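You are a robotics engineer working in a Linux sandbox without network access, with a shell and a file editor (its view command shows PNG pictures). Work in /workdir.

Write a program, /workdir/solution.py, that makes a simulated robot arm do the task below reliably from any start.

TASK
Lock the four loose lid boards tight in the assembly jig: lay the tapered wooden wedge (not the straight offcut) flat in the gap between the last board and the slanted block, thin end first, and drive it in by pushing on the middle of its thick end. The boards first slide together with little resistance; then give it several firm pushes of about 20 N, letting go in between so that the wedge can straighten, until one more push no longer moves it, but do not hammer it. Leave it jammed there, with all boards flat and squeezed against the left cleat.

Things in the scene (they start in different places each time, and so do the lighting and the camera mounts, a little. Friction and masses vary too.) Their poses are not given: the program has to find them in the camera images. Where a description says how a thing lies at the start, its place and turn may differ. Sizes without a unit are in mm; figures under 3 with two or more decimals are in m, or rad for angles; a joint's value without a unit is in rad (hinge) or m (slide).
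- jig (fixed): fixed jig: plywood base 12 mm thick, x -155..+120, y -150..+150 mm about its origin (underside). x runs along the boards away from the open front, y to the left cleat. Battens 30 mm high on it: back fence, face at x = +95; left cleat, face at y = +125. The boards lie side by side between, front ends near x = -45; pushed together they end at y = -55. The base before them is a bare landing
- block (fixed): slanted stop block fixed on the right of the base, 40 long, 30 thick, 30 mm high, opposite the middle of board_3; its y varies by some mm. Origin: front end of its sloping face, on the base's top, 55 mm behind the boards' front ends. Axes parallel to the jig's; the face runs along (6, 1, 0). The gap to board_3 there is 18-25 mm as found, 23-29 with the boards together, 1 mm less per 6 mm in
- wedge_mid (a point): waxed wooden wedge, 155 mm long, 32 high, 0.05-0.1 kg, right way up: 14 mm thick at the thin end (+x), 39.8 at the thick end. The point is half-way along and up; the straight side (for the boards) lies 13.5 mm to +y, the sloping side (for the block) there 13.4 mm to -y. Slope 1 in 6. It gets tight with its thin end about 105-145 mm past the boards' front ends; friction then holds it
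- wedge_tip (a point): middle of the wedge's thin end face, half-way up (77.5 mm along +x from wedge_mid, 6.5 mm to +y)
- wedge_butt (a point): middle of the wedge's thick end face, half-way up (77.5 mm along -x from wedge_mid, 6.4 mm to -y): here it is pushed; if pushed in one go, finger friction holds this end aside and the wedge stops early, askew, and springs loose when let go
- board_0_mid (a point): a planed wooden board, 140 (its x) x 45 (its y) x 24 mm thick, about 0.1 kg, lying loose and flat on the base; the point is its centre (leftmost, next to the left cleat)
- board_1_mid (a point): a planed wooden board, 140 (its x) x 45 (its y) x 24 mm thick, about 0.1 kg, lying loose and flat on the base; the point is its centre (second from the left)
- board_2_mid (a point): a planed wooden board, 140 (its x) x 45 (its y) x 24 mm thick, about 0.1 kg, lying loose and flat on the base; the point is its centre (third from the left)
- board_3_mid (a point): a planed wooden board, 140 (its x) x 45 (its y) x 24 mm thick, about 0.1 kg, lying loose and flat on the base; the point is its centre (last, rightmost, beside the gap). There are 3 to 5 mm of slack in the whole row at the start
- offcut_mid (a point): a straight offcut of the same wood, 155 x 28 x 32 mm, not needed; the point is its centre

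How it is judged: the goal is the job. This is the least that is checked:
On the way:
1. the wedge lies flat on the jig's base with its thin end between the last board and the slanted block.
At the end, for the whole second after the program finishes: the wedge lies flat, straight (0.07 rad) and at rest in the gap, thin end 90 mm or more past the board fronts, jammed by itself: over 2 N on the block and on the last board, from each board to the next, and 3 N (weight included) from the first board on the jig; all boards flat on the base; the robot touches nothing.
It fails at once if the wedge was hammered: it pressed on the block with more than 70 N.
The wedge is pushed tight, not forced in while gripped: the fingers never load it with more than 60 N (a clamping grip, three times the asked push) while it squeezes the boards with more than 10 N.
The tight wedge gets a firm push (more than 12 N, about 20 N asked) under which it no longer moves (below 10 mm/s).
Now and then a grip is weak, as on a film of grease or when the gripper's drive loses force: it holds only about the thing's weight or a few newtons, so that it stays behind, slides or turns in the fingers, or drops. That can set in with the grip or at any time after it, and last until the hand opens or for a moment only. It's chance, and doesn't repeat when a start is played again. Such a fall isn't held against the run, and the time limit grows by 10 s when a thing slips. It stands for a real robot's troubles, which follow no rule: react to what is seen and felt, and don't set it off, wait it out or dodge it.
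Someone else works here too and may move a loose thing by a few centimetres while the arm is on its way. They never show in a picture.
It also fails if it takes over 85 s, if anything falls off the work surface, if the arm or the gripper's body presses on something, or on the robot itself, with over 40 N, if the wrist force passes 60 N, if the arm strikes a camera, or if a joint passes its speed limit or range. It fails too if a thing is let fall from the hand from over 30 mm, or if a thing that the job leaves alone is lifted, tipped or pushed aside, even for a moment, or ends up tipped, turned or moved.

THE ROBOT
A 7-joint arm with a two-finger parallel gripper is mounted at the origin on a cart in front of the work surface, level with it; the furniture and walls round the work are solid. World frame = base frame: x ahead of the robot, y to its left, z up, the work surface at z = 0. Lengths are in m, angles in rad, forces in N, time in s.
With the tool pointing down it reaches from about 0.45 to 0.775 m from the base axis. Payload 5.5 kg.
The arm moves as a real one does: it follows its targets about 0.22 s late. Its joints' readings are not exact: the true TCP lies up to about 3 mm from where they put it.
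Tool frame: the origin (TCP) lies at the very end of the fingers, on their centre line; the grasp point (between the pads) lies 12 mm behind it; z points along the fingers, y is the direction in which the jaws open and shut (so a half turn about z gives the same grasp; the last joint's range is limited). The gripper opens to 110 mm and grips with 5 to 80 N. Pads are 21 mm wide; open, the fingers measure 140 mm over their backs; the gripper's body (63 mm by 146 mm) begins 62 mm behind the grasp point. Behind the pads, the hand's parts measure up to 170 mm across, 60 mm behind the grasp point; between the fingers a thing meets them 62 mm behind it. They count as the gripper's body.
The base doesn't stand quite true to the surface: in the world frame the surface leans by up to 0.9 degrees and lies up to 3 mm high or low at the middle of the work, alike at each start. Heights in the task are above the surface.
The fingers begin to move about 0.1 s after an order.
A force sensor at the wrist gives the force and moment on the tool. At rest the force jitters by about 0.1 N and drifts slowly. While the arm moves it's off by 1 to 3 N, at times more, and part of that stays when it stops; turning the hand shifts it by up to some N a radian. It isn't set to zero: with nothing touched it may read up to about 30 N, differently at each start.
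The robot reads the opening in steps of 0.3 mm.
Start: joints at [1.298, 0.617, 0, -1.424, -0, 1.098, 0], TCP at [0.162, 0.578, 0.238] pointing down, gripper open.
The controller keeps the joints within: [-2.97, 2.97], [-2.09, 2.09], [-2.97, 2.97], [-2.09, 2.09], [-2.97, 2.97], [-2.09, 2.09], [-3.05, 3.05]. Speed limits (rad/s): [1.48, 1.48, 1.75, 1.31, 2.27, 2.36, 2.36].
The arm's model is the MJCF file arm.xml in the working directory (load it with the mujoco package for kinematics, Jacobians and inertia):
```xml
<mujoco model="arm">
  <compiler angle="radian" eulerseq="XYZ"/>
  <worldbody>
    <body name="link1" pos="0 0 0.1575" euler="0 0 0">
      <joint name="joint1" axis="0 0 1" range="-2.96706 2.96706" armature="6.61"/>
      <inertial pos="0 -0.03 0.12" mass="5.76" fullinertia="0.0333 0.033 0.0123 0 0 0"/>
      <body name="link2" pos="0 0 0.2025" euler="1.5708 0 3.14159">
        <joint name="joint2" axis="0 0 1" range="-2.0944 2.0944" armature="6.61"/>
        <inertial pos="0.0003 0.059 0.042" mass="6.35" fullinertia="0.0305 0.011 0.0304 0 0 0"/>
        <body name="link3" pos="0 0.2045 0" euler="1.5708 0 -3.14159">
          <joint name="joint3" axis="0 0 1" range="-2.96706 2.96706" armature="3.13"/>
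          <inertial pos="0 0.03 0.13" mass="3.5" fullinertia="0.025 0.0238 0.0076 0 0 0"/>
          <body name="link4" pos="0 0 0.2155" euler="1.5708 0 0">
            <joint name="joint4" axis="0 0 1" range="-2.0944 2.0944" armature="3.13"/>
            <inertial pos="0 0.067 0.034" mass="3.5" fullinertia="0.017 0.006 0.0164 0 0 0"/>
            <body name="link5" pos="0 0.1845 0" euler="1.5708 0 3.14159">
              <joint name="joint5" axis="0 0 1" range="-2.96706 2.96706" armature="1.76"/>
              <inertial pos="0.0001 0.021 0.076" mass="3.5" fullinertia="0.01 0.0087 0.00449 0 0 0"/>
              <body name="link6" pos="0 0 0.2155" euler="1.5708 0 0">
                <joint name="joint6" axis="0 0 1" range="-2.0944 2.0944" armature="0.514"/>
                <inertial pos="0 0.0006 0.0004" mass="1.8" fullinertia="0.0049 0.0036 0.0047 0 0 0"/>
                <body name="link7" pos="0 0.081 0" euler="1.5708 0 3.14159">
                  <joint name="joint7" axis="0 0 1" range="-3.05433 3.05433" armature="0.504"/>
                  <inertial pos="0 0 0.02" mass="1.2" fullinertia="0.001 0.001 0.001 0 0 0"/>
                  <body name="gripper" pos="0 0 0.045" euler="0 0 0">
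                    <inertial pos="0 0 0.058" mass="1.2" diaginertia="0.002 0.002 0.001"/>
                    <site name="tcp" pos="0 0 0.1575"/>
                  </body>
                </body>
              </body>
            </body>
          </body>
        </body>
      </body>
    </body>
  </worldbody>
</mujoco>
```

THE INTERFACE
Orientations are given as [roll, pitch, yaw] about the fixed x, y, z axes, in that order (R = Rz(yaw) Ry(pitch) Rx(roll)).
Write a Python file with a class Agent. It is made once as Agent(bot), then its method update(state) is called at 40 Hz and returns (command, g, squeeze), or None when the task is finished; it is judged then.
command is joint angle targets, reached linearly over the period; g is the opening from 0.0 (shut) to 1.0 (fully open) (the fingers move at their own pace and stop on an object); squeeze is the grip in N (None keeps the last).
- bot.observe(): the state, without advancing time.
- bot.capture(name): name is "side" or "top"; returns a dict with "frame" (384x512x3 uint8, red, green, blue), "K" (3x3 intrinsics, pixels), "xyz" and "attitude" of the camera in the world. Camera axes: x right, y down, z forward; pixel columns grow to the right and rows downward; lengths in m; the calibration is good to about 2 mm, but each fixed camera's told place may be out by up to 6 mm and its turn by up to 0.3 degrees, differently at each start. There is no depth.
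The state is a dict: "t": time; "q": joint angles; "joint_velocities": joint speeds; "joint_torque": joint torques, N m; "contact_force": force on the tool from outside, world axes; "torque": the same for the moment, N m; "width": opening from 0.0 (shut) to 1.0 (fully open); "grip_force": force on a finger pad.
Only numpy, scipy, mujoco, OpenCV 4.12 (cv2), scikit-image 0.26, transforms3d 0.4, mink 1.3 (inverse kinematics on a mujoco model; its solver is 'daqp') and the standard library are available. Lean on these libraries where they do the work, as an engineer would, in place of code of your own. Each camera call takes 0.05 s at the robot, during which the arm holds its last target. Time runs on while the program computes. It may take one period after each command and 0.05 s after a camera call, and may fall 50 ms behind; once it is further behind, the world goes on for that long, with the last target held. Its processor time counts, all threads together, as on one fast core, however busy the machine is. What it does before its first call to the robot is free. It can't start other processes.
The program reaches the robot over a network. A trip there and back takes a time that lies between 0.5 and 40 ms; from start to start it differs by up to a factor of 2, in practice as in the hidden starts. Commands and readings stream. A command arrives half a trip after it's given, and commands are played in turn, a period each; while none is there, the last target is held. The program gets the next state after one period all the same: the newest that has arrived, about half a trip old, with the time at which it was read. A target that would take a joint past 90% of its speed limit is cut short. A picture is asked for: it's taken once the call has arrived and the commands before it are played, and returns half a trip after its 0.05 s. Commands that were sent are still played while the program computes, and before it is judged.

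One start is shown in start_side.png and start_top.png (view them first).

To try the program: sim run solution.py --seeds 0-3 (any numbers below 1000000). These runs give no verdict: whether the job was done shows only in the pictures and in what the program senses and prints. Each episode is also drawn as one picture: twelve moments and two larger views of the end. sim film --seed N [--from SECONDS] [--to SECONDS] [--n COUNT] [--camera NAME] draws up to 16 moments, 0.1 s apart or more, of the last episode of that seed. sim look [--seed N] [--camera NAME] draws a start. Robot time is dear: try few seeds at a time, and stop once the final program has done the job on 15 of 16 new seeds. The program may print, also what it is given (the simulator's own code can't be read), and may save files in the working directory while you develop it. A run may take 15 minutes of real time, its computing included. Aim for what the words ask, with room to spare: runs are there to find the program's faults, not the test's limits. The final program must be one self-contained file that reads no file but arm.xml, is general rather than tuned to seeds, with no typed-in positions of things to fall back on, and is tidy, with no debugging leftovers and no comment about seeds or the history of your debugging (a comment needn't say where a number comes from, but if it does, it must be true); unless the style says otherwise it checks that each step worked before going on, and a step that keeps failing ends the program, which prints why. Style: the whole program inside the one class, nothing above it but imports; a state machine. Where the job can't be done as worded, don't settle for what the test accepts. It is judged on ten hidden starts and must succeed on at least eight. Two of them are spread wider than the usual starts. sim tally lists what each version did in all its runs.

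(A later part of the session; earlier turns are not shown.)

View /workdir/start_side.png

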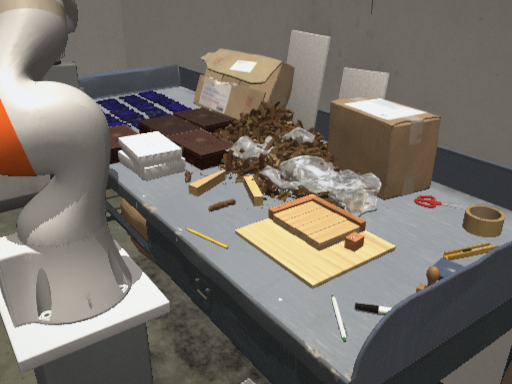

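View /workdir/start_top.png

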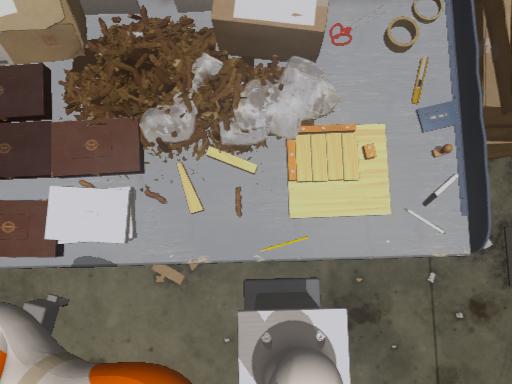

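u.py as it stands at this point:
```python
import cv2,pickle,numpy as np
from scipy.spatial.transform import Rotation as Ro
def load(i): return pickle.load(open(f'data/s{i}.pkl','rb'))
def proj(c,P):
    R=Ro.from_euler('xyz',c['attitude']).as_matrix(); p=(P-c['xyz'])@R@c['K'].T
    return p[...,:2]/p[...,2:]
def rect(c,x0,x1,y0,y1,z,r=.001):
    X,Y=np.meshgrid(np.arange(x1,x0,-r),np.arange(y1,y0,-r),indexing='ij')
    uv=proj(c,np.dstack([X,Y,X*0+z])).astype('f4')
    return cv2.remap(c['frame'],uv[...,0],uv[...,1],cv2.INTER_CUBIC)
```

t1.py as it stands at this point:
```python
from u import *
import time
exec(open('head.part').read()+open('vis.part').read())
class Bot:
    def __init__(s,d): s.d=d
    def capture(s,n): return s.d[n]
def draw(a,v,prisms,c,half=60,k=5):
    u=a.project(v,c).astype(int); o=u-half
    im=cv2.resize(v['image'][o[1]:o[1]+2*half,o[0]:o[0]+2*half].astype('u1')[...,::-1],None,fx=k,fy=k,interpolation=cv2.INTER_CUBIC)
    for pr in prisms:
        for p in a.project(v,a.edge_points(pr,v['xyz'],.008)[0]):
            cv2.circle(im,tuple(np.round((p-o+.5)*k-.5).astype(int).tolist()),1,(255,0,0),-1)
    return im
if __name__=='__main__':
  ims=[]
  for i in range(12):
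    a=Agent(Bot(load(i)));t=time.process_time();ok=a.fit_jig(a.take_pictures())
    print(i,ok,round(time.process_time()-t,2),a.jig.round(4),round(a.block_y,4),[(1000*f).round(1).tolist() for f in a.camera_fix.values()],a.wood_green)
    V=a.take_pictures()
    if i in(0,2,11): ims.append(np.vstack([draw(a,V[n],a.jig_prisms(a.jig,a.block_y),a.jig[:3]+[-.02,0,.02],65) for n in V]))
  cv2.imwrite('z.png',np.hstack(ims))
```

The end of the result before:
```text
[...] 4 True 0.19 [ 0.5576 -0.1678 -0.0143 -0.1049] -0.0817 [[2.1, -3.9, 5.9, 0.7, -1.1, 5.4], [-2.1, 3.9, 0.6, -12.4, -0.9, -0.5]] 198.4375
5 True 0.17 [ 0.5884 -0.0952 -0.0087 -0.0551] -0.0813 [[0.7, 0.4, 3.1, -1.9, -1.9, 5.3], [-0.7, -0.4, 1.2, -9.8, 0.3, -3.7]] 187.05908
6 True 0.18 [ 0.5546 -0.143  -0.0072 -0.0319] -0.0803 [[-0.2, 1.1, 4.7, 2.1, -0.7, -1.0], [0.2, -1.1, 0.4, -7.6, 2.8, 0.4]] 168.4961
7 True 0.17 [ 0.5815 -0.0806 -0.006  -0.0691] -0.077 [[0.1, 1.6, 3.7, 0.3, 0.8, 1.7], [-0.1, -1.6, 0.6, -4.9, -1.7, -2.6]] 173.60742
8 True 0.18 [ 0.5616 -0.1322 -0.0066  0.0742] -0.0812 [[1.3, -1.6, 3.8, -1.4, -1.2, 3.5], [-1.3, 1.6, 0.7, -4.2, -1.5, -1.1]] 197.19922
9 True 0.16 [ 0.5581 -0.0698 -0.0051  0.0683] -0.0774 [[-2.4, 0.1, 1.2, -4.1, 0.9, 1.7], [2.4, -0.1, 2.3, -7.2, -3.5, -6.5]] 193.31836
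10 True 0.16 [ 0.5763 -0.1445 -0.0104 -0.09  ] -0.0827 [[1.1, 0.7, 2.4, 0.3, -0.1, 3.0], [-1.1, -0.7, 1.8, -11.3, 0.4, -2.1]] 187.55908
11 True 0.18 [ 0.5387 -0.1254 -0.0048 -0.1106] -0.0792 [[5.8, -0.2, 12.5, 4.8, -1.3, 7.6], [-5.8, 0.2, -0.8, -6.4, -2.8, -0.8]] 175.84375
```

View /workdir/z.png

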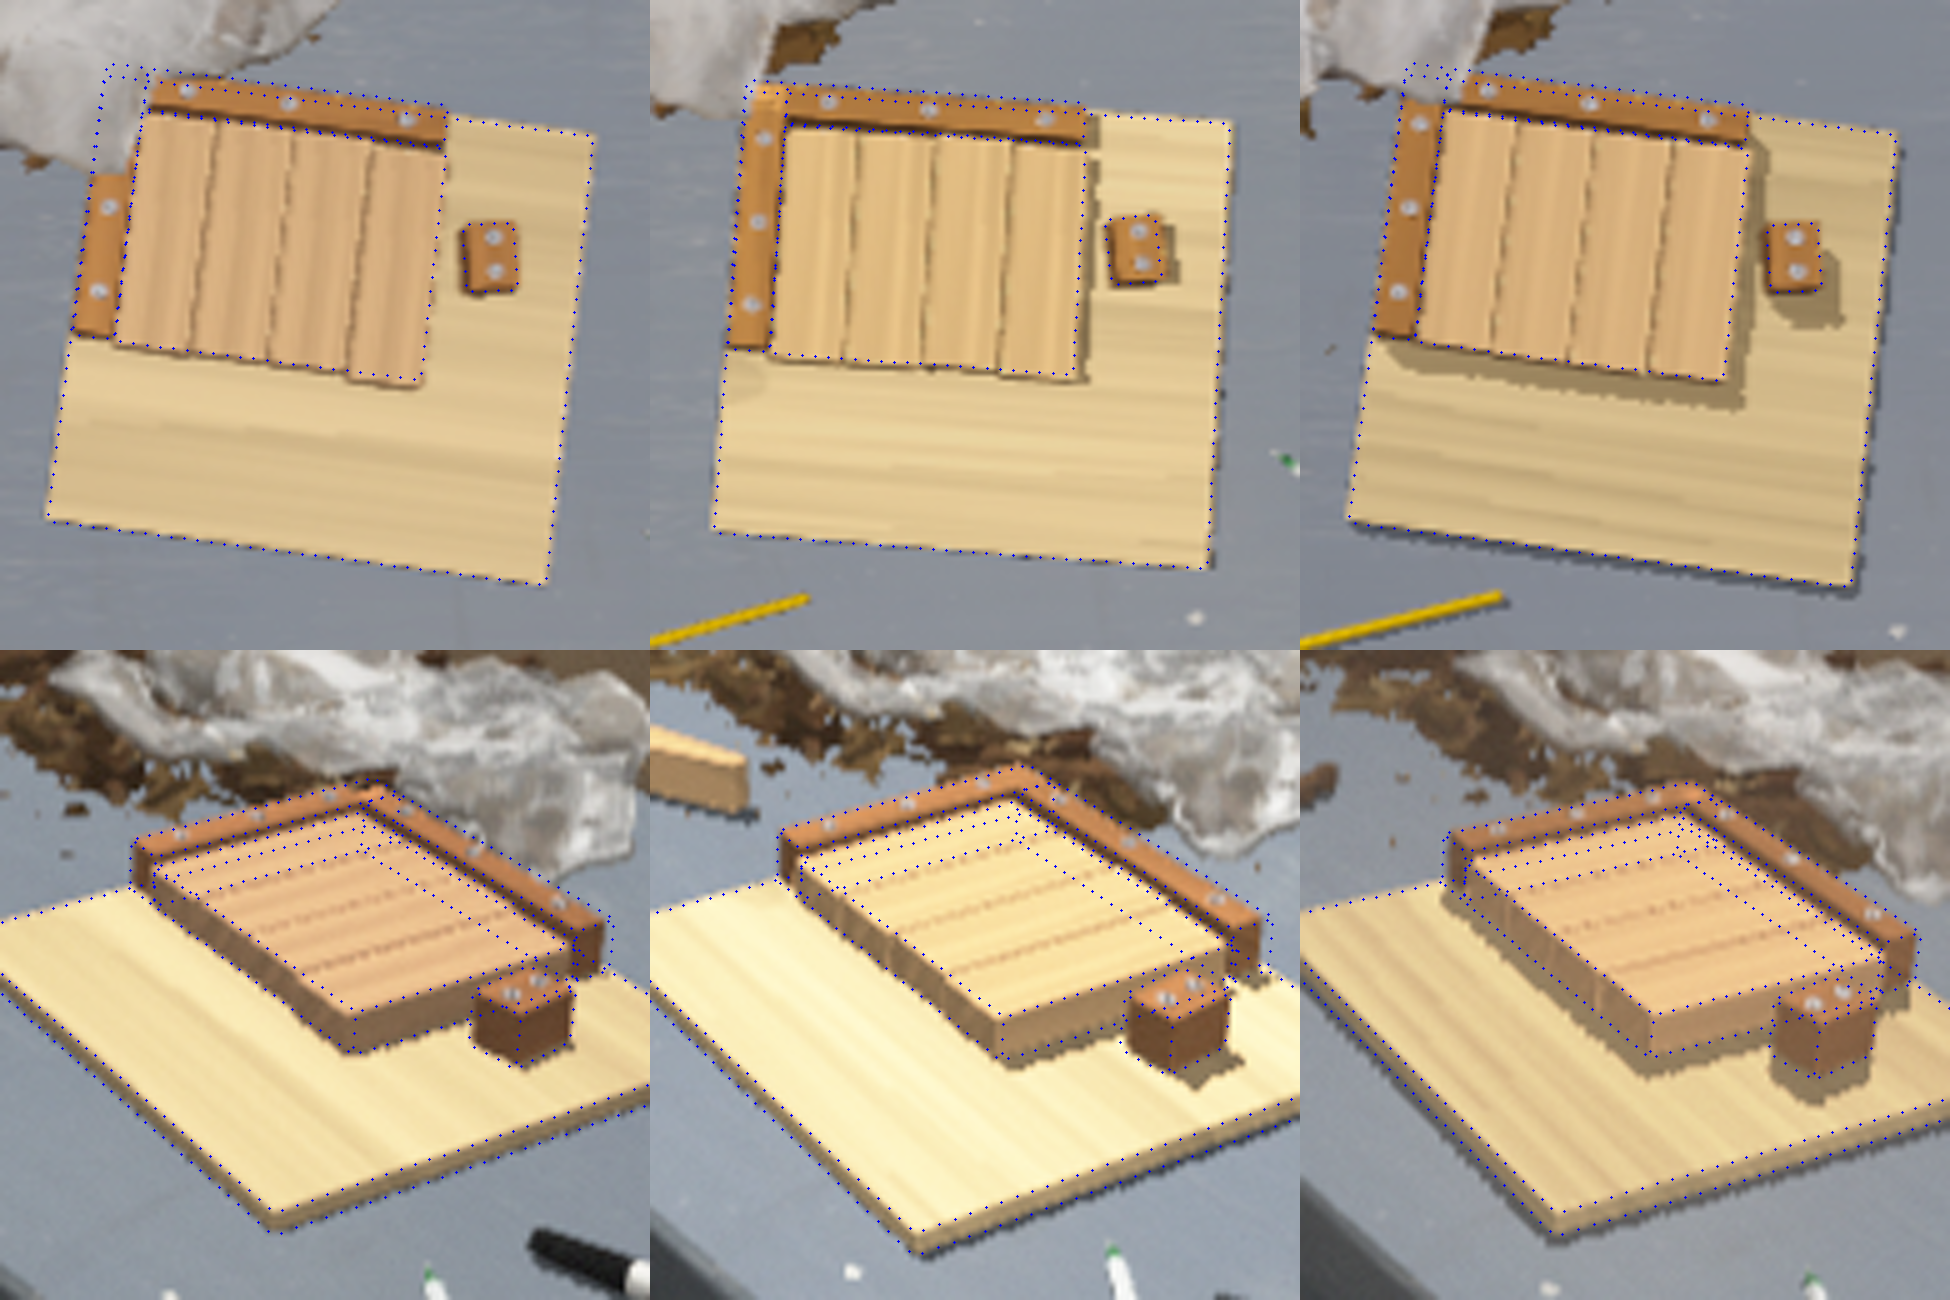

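```bash
cd /workdir; python - <<'E'
s=open('vis.part').read()
s=s.replace('''(x, y, z, yaw[, pitch]) in the parent frame."""
        pitch = pose[4] if len(pose) > 4 else 0.0
        return np.asarray(points) @ euler2mat(0.0, pitch, pose[3]).T + pose[:3]''','''(x, y, z, yaw[, pitch[, roll]]) in the parent frame."""
        return np.asarray(points) @ Agent.rotation(pose).T + pose[:3]''')
s=s.replace('''    @staticmethod
    def place''','''    @staticmethod
    def rotation(pose):
        yaw, pitch, roll = (*pose[3:], 0.0, 0.0)[:3]
        return euler2mat(roll, pitch, yaw)

    @staticmethod
    def place''')
s=s.replace("@ euler2mat(0.0, 0.0, pose[3])","@ Agent.rotation(pose)")
s=s.replace("jig + p[:4], points + p[4] * slide","np.append(jig,[0,0]) + p[:6], points + p[6] * slide").replace("p[5 + 6 * i:11 + 6 * i]","p[7 + 6 * i:13 + 6 * i]").replace("0.3, 0.01]","0.3, 0.008,0.008, 0.01]").replace("jig + p[:4], block_y + p[4]","np.append(jig,[0,0]) + p[:6], block_y + p[6]").replace("p[5:]","p[7:]")
open('vis.part','w').write(s)
E
sed -i 's/CLEAT = .*/CLEAT = [(-0.045, 0.125), (0.115, 0.125), (0.115, 0.145), (-0.045, 0.145)]/; s/FENCE = .*/FENCE = [(0.095, -0.055), (0.115, -0.055), (0.115, 0.125), (0.095, 0.125)]/' head.part; OMP_NUM_THREADS=1 python t1.py
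```

View /workdir/z.png

```text
0 True 0.31 [ 0.5809 -0.1502 -0.0036 -0.1256  0.0021  0.0112] -0.0776 [[-0.3, -1.3, 0.9, 0.9, 1.0, 3.9], [0.3, 1.3, 2.0, -1.7, -2.5, -3.0]] 180.97461
1 True 0.28 [ 0.5684 -0.1289 -0.0051  0.1174 -0.003   0.0068] -0.0814 [[1.3, -4.0, 4.6, -1.0, -1.1, 0.7], [-1.3, 4.0, 0.1, -1.5, 0.1, 1.4]] 178.75
2 True 0.17 [ 0.5443 -0.16   -0.0012 -0.1045 -0.0051  0.013 ] -0.0788 [[-0.3, 0.8, 2.2, 0.7, 0.1, 2.2], [0.3, -0.8, -0.8, -2.1, 0.8, -3.2]] 190.7207
3 True 0.18 [ 0.6213 -0.2225 -0.0035  0.0227 -0.0018  0.0026] -0.0815 [[0.9, 1.1, 1.2, 2.6, -0.6, -0.2], [-0.9, -1.1, 1.6, -1.3, -0.8, 0.3]] 180.49219
4 True 0.16 [ 0.5576 -0.1659 -0.006  -0.1067  0.0019  0.0124] -0.0814 [[0.4, -2.4, 4.8, -0.6, -2.2, 6.4], [-0.4, 2.4, 0.2, -1.8, 1.1, -2.3]] 198.4375
5 True 0.16 [ 0.5856 -0.0936 -0.0021 -0.0541  0.0008  0.0108] -0.081 [[-0.4, -0.8, 5.2, -0.5, -1.1, 4.3], [0.4, 0.8, -1.4, -2.1, 1.5, -4.3]] 187.05908
6 True 0.16 [ 0.5549 -0.142  -0.0018 -0.0326 -0.0037  0.0095] -0.0801 [[-0.9, 1.5, 2.5, 1.5, -1.4, -0.7], [0.9, -1.5, -0.5, -2.2, 2.6, -0.4]] 168.4961
7 True 0.16 [ 5.79e-01 -8.04e-02 -2.20e-03 -6.85e-02 -1.00e-04  5.90e-03] -0.0769 [[-1.5, 0.4, 2.9, 0.8, 1.2, 0.6], [1.5, -0.4, -0.5, -1.8, -0.5, -2.0]] 173.60742
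8 True 0.17 [ 5.588e-01 -1.320e-01 -2.600e-03  7.640e-02  2.000e-04  7.100e-03] -0.0815 [[0.1, -2.7, 3.0, -1.4, -0.5, 2.6], [-0.1, 2.7, -0.2, -0.9, 0.1, -1.2]] 197.19922
9 True 0.14 [ 5.54e-01 -6.50e-02 -2.40e-03  7.14e-02 -4.00e-04  8.30e-03] -0.0774 [[-4.3, -1.8, 2.1, 0.2, 2.1, 1.1], [4.3, 1.8, 0.2, -2.1, -0.6, -3.8]] 193.31836
10 True 0.12 [ 0.5756 -0.1419 -0.003  -0.0893 -0.0006  0.0127] -0.0823 [[0.4, 1.1, 3.7, 1.0, -0.5, 2.5], [-0.4, -1.1, -0.3, -2.0, 0.2, -2.9]] 187.55908
11 True 0.12 [ 0.5341 -0.1312 -0.0012 -0.118  -0.0025  0.0043] -0.079 [[2.2, -0.2, 7.3, 0.4, -0.9, 2.4], [-2.2, 0.2, -2.9, -4.4, 0.9, -0.6]] 175.84375
```

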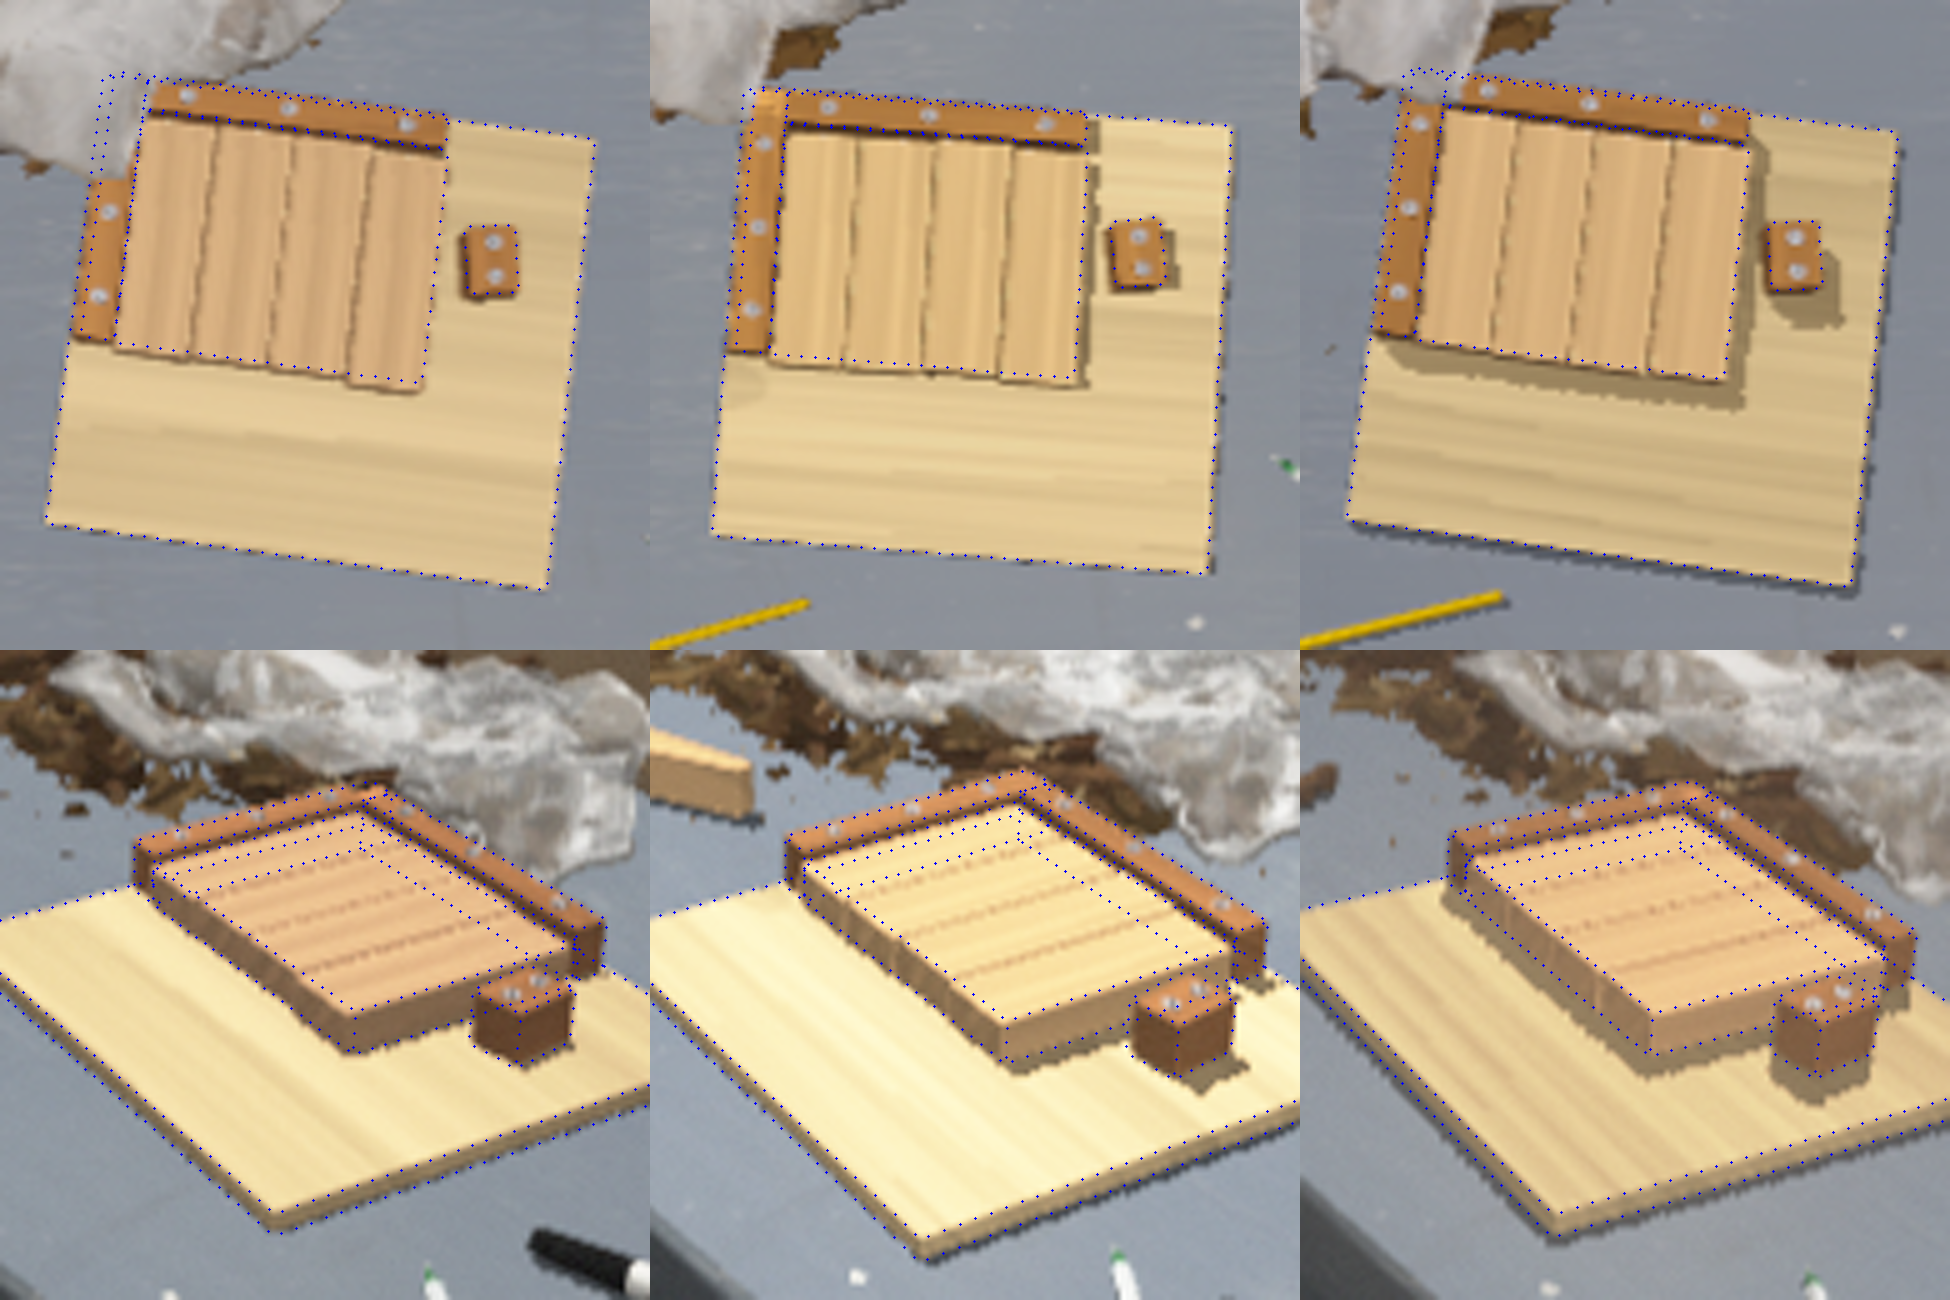

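```bash
cd /workdir; python - <<'E'
s=open('vis.part').read()
a=s.index("    def take_pictures");b=s.index("    @staticmethod\n    def corrected")
s=s[:a]+'''    def take_pictures(self):
        """Both views; once the jig is found, the cameras' poses are in its frame."""
        views = {}
        for name in self.CAMERAS:
            shot = self.bot.capture(name)
            views[name] = {"image": shot["frame"].astype(np.float32), "K": np.array(shot["K"]),
                           "xyz": np.array(shot["xyz"]), "R": euler2mat(*shot["attitude"]),
                           **self.camera_poses.get(name, {})}
        return views

'''+s[b:]
s=s.replace('''    def cells(self''','''    def set_grid(self, corners):
        (x0, y0), (x1, y1) = np.min(corners, axis=0)[:2], np.max(corners, axis=0)[:2]
        x, y = np.meshgrid(np.arange(x0, x1, self.CELL), np.arange(y0, y1, self.CELL))
        self.grid = np.dstack([x, y, np.zeros_like(x)])

    def cells(self''')
a=s.index("    def jig_prisms")
s=s[:a]+'''    def jig_prisms(self, block_y):
        """Base, block, cleat, fence and the row of boards."""
        return [self.prism(self.BASE, 0.0, self.BASE_TOP), self.block_corners(block_y),
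                self.prism(self.CLEAT, self.BASE_TOP, self.BATTEN_TOP),
                self.prism(self.FENCE, self.BASE_TOP, self.BATTEN_TOP),
                self.prism(self.ROW, self.BASE_TOP, self.ROW_TOP)]

    def fit_jig(self, views):
        """Fit the jig, its block and both cameras' pose errors together; False if that fails."""
        self.set_grid(self.REACH)
        rough = self.rough_jig(views["top"])
        if rough is None:
            return False
        jig, block_y = np.append(rough[0], [0.0, 0.0]), rough[1]
        prisms = self.jig_prisms(block_y)
        model, shifts = {}, {}
        for name, view in views.items():
            eye = self.local(jig, view["xyz"])
            parts = [self.edge_points(prism, eye, 0.012) for prism in prisms[:4]]
            points, directions = (np.vstack(part) for part in zip(*parts))
            slide = np.outer(np.repeat([0, 1, 0, 0], [len(part[0]) for part in parts]), [0, 1, 0])
            seen = ~self.hidden(points, eye, prisms)
            model[name] = points[seen], directions[seen] @ self.rotation(jig).T, slide[seen]
            offsets = np.arange(-13, 13.1, 0.5)
            step, _, normals = self.contrast(view, self.place(jig, points[seen]), model[name][1], offsets)
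            trials = np.mgrid[-8:8.1:0.5, -8:8.1:0.5].reshape(2, -1).T
            index = np.round((normals @ trials.T - offsets[0]) / 0.5).astype(int)
            shifts[name] = trials[np.sqrt(np.take_along_axis(step, index, axis=1)).sum(axis=0).argmax()]

        def scene(p):
            for name, fix in zip(views, p[7:].reshape(-1, 6)):
                points, _, slide = model[name]
                yield self.corrected(views[name], fix), self.place(jig + p[:6], points + p[6] * slide)

        def residuals(p, matches):
            return np.concatenate([self.misses(*seen, *match) for seen, match in zip(scene(p), matches)]
                                  + [0.3 * p / spread])

        spread = np.array([0.1, 0.1, 0.003, 0.3, 0.008, 0.008, 0.01] + ([0.003] * 3 + [0.0025] * 3) * 2)
        p = np.zeros(len(spread))
        for reach in (2.4, 1.6, 1.2):
            matches = []
            for name, (view, points) in zip(views, scene(p)):
                view["K"] = view["K"].copy()
                view["K"][:2, 2] += shifts.pop(name, 0.0)
                matches.append(self.match_edges(view, points, model[name][1], reach))
            p = least_squares(residuals, p, x_scale=spread, loss="soft_l1", f_scale=0.4,
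                              max_nfev=8, args=(matches,)).x
        if np.median(np.abs(residuals(p, matches))) > 0.5:
            return False
        self.jig, self.block_y = jig + p[:6], block_y + p[6]
        self.prisms = self.jig_prisms(self.block_y)
        for name, (view, _) in zip(views, scene(p)):
            self.camera_poses[name] = {"xyz": self.local(self.jig, view["xyz"]),
                                       "R": self.rotation(self.jig).T @ view["R"]}
        self.first_views = {name: {**view, **self.camera_poses[name]} for name, view in views.items()}
        self.set_grid(self.local(self.jig, self.REACH))
        return True

    def template(self, outline, yaw):
        """Kernel that gives the mean inside an outline less the mean in a band round it."""
        fine, half = 4, 31
        corners = self.place([0, 0, 0, yaw], self.prism(outline, 0, 0)[0])[:, :2]
        corners = np.round((corners / self.CELL + half + 0.5) * fine - 0.5).astype(np.int32)
        inside = cv2.fillConvexPoly(np.zeros(((2 * half + 1) * fine,) * 2, np.float32), corners, 1)
        inside = cv2.resize(inside, (2 * half + 1,) * 2, interpolation=cv2.INTER_AREA)
        band = cv2.dilate(inside, np.ones((5, 5))) - inside
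        return inside / inside.sum() - band / band.sum()

    def wedge_on_bench(self, views):
        """Rough pose of a pale stick beside the jig that is more wedge than offcut, or None."""
        wood = self.woodness(self.plan_view(views["top"], self.WEDGE_HEIGHT))
        wood[self.footprint(self.prisms[0][0] * 1.03)] = 0
        cores = cv2.blur(wood, (7, 7))
        best = (0.0, None)
        for _ in range(4):
            _, strength, _, centre = cv2.minMaxLoc(cores)
            if strength < 0.6:
                break
            patch = cv2.getRectSubPix(wood, (111, 111), centre)
            fits = []
            for outline, turn in ((self.WEDGE, 2 * np.pi), (self.OFFCUT, np.pi)):
                peaks = []
                for yaw in np.arange(0, turn, np.radians(4)):
                    _, score, _, at = cv2.minMaxLoc(cv2.matchTemplate(patch, self.template(outline, yaw), cv2.TM_CCORR))
                    peaks.append((score, *(self.grid[0, 0, :2] + (np.add(centre, at) - 24) * self.CELL), 0.0, yaw))
                fits.append(np.array(max(peaks)))
            wedge, offcut = fits
            if wedge[0] > max(0.5, offcut[0], best[0]):
                best = (wedge[0], wedge[1:])
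            DBG.append((round(wedge[0],2),round(offcut[0],2)))
            cv2.circle(cores, centre, 4, 0, -1)
            stick = max(fits, key=lambda fit: fit[0])[1:]
            cores[self.footprint(self.place(stick, self.prism(self.OFFCUT, 0, 0)[0] * [1.2, 1.8, 1]))] = 0
        return best[1]

    def refine_wedge(self, views, pose, spread, covers=()):
        """Fit the wedge's edges near a pose; gives the pose and the share of edges that match."""
        pose = np.append(pose, 0.0)[:5]
        corners = self.prism(self.WEDGE, 0.0, self.WEDGE_HEIGHT)
        model = []
        for view in views.values():
            points, directions = self.edge_points(corners, self.local(pose, view["xyz"]), 0.008)
            seen = ~self.hidden(self.place(pose, points), view["xyz"], self.prisms[1:] + list(covers))
            if seen.any():
                model.append((view, points[seen], directions[seen]))

        def residuals(p, matches):
            return np.concatenate([self.misses(view, self.place(pose + p, points), *match)
                                   for (view, points, _), match in zip(model, matches)] + [0.5 * p / spread])

        p = np.zeros(5)
        for reach in (2.4, 1.8, 1.4, 1.2):
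            matches = [self.match_edges(view, self.place(pose + p, points),
                                        directions @ self.rotation(pose + p).T, reach)
                       for view, points, directions in model]
            p = least_squares(residuals, p, x_scale=spread, loss="soft_l1", f_scale=0.4,
                              max_nfev=6, args=(matches,)).x
        weights = np.concatenate([np.linalg.norm(normals, axis=1) for _, normals in matches])
        good = (weights > 0.55) & (np.abs(residuals(p, matches)[:-5]) < 0.7 * weights)
        return pose + p, good.mean()
'''
s=s.replace('''    def rough_jig''','''    def misses(self, view, points, pixels, normals):
        return np.sum((self.project(view, points) - pixels) * normals, axis=1)

    def rough_jig''')
open('vis.part','w').write(s)
h=open('head.part').read()
h=h[:h.index("    def __init__")]+'''    WEDGE = [(-0.0775, -0.0263), (0.0775, -0.0005), (0.0775, 0.0135), (-0.0775, 0.0135)]
    OFFCUT = [(-0.0775, -0.014), (0.0775, -0.014), (0.0775, 0.014), (-0.0775, 0.014)]
    WEDGE_HEIGHT = 0.032
    REACH = [(0.33, -0.55, 0.0), (0.85, -0.55, 0.0), (0.85, 0.55, 0.0), (0.33, 0.55, 0.0)]
'''
open('head.part','w').write(h)
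E
cat > t2.py <<'E'
from u import *
import time
DBG=[]
exec(open('head.part').read()+"    def __init__(s,b): s.bot=b;s.camera_poses={}\n"+open('vis.part').read())
src=open('t1.py').read();exec(src[src.index('class Bot'):src.index('if __name')])
ims=[]
for i in range(12):
    a=Agent(Bot(load(i)));a.fit_jig(a.take_pictures());V=a.take_pictures();t=time.process_time()
    DBG.clear();w=a.wedge_on_bench(V);t1=time.process_time()
    p,q=a.refine_wedge(V,w,np.array([.02,.02,.003,.2,.02]))
    print(i,round(t1-t,2),round(time.process_time()-t1,2),np.array(DBG).tolist(),p.round(4),((p[:4]-w)*1000).round(1),round(q,2),a.place(a.jig,p[:3]).round(4))
    ims.append(np.hstack([draw(a,V[n],[a.place(p,a.prism(a.WEDGE,0,.032))],p[:3]+[0,0,.016],32) for n in V]))
cv2.imwrite('z.png',np.vstack([np.hstack(ims[i:i+3]) for i in range(0,12,3)]))
E
OMP_NUM_THREADS=1 python t2.py
cat > mot.part <<'E'
    # ------------------------------------------------------------------ arm

    def setup_arm(self):
        model = mujoco.MjModel.from_xml_path("arm.xml")
        self.measured, self.planned = mink.Configuration(model), mink.Configuration(model)
        self.tcp_task = mink.FrameTask("tcp", "site", position_cost=1.0, orientation_cost=0.5)
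        self.elbow_task = mink.PostureTask(model, cost=[0, 0, 0.1, 0, 0, 0, 0])
        self.elbow_task.set_target(np.zeros(model.nq))

    def hand_pose(self, configuration):
        """TCP (x, y, z, yaw) in the jig's frame."""
        frame = configuration.get_transform_frame_to_world("tcp", "site")
        turn = self.rotation(self.jig).T @ frame.rotation().as_matrix()
        return np.append(self.local(self.jig, frame.translation()), np.arctan2(turn[1, 0], turn[0, 0]))

    def hand(self):
        self.measured.update(self.sensed["q"])
        return self.hand_pose(self.measured)

    def force(self):
        return np.asarray(self.sensed["contact_force"]) @ self.rotation(self.jig)

    def gap(self):
        return self.sensed["width"] * self.STROKE

    def aim(self, pose):
        """Set the joint targets for a TCP pose, the fingers square to the jig."""
        self.target = np.array(pose, float)
        turn = self.rotation(self.jig) @ euler2mat(np.pi, 0.0, pose[3])
        self.tcp_task.set_target(mink.SE3.from_rotation_and_translation(
            mink.SO3.from_matrix(turn), self.place(self.jig, pose[:3])))
        for _ in range(2):
            velocity = mink.solve_ik(self.planned, [self.tcp_task, self.elbow_task], 1.0, "daqp", damping=1e-6)
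            self.planned.integrate_inplace(velocity, 1.0)

    def polar(self, pose):
        x, y, z = self.place(self.jig, pose[:3])
        return np.array([np.hypot(x, y), np.arctan2(y, x), z, pose[3]])

    def last_joint(self, pose):
        """Where the last joint will stand at a pose."""
        change = self.polar(pose) - self.polar(self.target)
        return self.planned.q[6] + change[1] - change[3]

    def wait(self, seconds):
        for _ in range(round(seconds / self.PERIOD)):
            yield

    def settle(self, tolerance=0.001):
        for _ in range(40):
            if np.linalg.norm((self.hand() - self.target)[:3]) < tolerance:
                break
            yield

    def move(self, goal, pace=1.0, abort=None):
        """Smooth move on an arc about the base; False if abort() cut it short."""
        start = self.polar(self.target)
        change = self.polar(goal) - start
        spans = np.abs([*change[:3], change[1] - change[3]]) / [0.22, 0.6, 0.22, 1.15] / pace
        steps = int(np.ceil(max(spans.max(), np.sqrt(0.7 * spans.max()), 0.2) / self.PERIOD))
        for share in 0.5 - 0.5 * np.cos(np.linspace(0, np.pi, steps + 1)[1:]):
            radius, bearing, z, yaw = start + share * change
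            self.aim([*self.local(self.jig, [radius * np.cos(bearing), radius * np.sin(bearing), z]), yaw])
            yield
            if abort and abort():
                return False
        return True

    def tare(self):
        readings = []
        for _ in range(4):
            yield
            readings.append(self.force())
        self.zero = np.mean(readings, axis=0)

    def resistance(self, direction):
        return -(self.force() - self.zero) @ direction

    def creep(self, direction, distance, speed, limit):
        """Straight move that ends early on meeting the limit force; gives the TCP there, or None."""
        direction = np.asarray(direction, float)
        start, done = self.target, 0.0
        for i in range(int((distance / speed + 0.35) / self.PERIOD)):
            done = min(distance, done + speed * self.PERIOD * min(1.0, (i + 1) / 4))
            self.aim(start + np.append(direction * done, 0.0))
            yield
            if self.resistance(direction) > limit:
                touch = self.hand()
                self.aim(start + np.append(direction * ((touch - start)[:3] @ direction), 0.0))
                return touch
        return None
E
cat > exp.part <<'E'
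    PERIOD=.025;STROKE=.11
    def __init__(self,bot):
        self.bot=bot;self.camera_poses={};self.setup_arm();self.opening=0;self.squeeze=20
        self.sensed=bot.observe();self.planned.update(self.sensed['q']);self.g=self.run();self.log=[]
    def update(self,st):
        self.sensed=st
        try: next(self.g)
        except StopIteration:
            np.save('log.npy',np.array(self.log));return None
        self.log.append([st['t'],*self.target,*self.hand(),*self.force(),*st['torque']])
        return self.planned.q.copy(),self.opening,self.squeeze
    def run(s):
        import pickle
        s.fit_jig(s.take_pictures());s.target=s.hand_pose(s.planned);print(s.target,s.jig,s.block_y)
        B=[s.BLOCK_X,s.block_y,0,s.SLANT];R=s.rotation(B)
        P=lambda x,y,z:np.append(s.place(B,[x,y,z]),yaw)
        yaw=s.SLANT+np.pi*round((s.target[3]-s.SLANT)/np.pi)
        print('q7',s.last_joint(P(0,0,0)))
        yield from s.move(P(.02,-.015,.09)); yield from s.move(P(.02,-.015,.055)); yield from s.settle(); yield from s.tare()
        print(s.planned.q)
        t=yield from s.creep([0,0,-1],.025,.01,4);print('top',s.sensed['t'],s.local(B,t[:3]))
        yield from s.wait(.4)
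        for p,d,v in(((-.028,-.02),R[:,0],.015),((.02,-.063),R[:,1],.02),((.068,-.02),-R[:,0],.01)):
            yield from s.move(s.target*[1,1,0,1]+[0,0,.055,0]);yield from s.move(P(*p,.055));yield from s.move(P(*p,.028));yield from s.settle();yield from s.tare()
            t=yield from s.creep(d,.035,v,4);print('side',s.sensed['t'],s.local(B,t[:3]))
            yield from s.wait(.4)
            if v==.01:
                yield from s.creep(d,.005,.002,22);yield from s.wait(.5)
            yield from s.move(s.target-np.append(d*.006,0))
            if v==.02: pickle.dump({n:s.bot.capture(n) for n in s.CAMERAS},open('data/fing.pkl','wb'))
E
cat head.part exp.part vis.part mot.part > e1.py; sim run e1.py --seeds 0
```

View /workdir/z.png

```text
0 3.14 0.03 [[0.7, 0.89], [0.83, 0.7], [0.49, 0.58], [0.44, 0.44]] [-0.0558  0.4444 -0.0016  1.0125 -0.0019] [  2.2  -0.8  -1.6 -34.7] 0.98 [5.814e-01 2.974e-01 5.000e-04]
1 3.24 0.04 [[0.87, 0.71], [0.67, 0.73], [0.39, 0.36], [0.27, 0.25]] [ 4.4500e-02  3.1520e-01 -8.0000e-04  2.0155e+00 -2.0000e-03] [ 0.7 -1.8 -0.8 -9.1] 0.96 [ 0.5761  0.1893 -0.0033]
2 3.3 0.04 [[0.92, 0.71], [0.67, 0.88], [0.48, 0.55], [0.19, 0.16]] [-4.4300e-02  3.1790e-01 -1.6000e-03  5.1012e+00 -2.5000e-03] [-0.1 -0.9 -1.6  4.8] 0.96 [0.5334 0.1608 0.0011]
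3 2.32 0.03 [[0.85, 0.7], [0.69, 0.88], [0.45, 0.5]] [-1.314e-01  4.256e-01 -1.800e-03  3.677e+00 -7.000e-04] [  2.1   2.1  -1.8 -23.1] 0.99 [ 0.48    0.1998 -0.0044]
4 1.34 0.03 [[0.7, 0.62], [0.71, 0.91]] [-1.4700e-02  3.5160e-01 -1.4000e-03  3.1752e+00 -1.8000e-02] [11.7  1.7 -1.4 33.6] 0.81 [ 0.5804  0.1853 -0.003 ]
5 2.29 0.03 [[0.69, 0.87], [0.89, 0.71], [0.28, 0.29]] [-2.033e-01  4.432e-01 -3.000e-04  4.065e-01  2.800e-03] [  2.7   0.7  -0.3 -12.4] 0.99 [0.4066 0.3599 0.0026]
6 2.31 0.03 [[0.86, 0.71], [0.69, 0.87], [0.35, 0.37]] [-0.0513  0.3853 -0.004   0.5881  0.0224] [ 0.9  2.1 -4.  29.5] 0.96 [ 0.516   0.2445 -0.0021]
7 2.22 0.03 [[0.67, 0.84], [0.86, 0.67], [0.31, 0.33]] [-2.1430e-01  4.1730e-01 -1.0000e-04  2.9836e+00 -1.5000e-03] [  2.1  -0.4  -0.1 -18.4] 0.99 [0.3937 0.3504 0.0006]
8 2.66 0.03 [[0.68, 0.81], [0.87, 0.68], [0.28, 0.27], [0.32, 0.35]] [-2.1200e-02  5.0860e-01 -3.0000e-03  3.0226e+00  4.2000e-03] [ 2.  -0.4 -3.  20.7] 0.96 [ 0.4989  0.3735 -0.0018]
9 2.55 0.02 [[0.9, 0.73], [0.7, 0.88], [0.33, 0.34], [0.33, 0.32]] [ 2.0500e-02  2.8500e-01 -2.0000e-04  2.3172e+00  3.0000e-03] [-0.7  0.7 -0.2 13.4] 0.96 [ 5.538e-01  2.205e-01 -1.000e-04]
10 2.53 0.03 [[0.67, 0.82], [0.85, 0.7], [0.47, 0.53], [0.21, 0.19]] [-1.6790e-01  4.7310e-01 -1.5000e-03  3.5682e+00 -2.9000e-03] [ 0.7  1.4 -1.5  7.7] 0.98 [0.4508 0.3443 0.0018]
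11 2.54 0.03 [[0.68, 0.9], [0.87, 0.69], [0.52, 0.59], [0.32, 0.34]] [-1.9860e-01  4.7770e-01 -2.3000e-03  3.3303e+00 -8.0000e-04] [ -0.2  -0.8  -2.3 -20.7] 0.97 [ 0.3927  0.3661 -0.0017]
seed 0: ran (18.98 s)
  peaks (forces smoothed over 0.04 s; joint_speed as a share of its limit): {'wrist_N': 35.12, 'joint_speed': 0.63}
  printed:
    [-0.50807585  0.67259347  0.23150456 -1.7174863 ] [ 0.58083451 -0.15046979 -0.00328082 -0.12611057  0.00261723  0.01185381] -0.07761511871354597
    q7 -0.4140802719335306
    [-3.89415490e-01  9.75836582e-01  9.92147770e-13 -1.30697536e+00
      1.41477620e-02  8.64439886e-01 -4.37654656e-01]
    top 4.95 [ 0.02001075 -0.01499756  0.04565306]
    side 7.8 [-0.0152045  -0.01999237  0.0279761 ]
    side 10.975 [ 0.02001945 -0.04635885  0.02801404]
    side 15.475 [ 0.04675539 -0.02000296  0.02802419]
seed 0 drawn, picture: /workdir/pics/film_13_0.png
1 run
```

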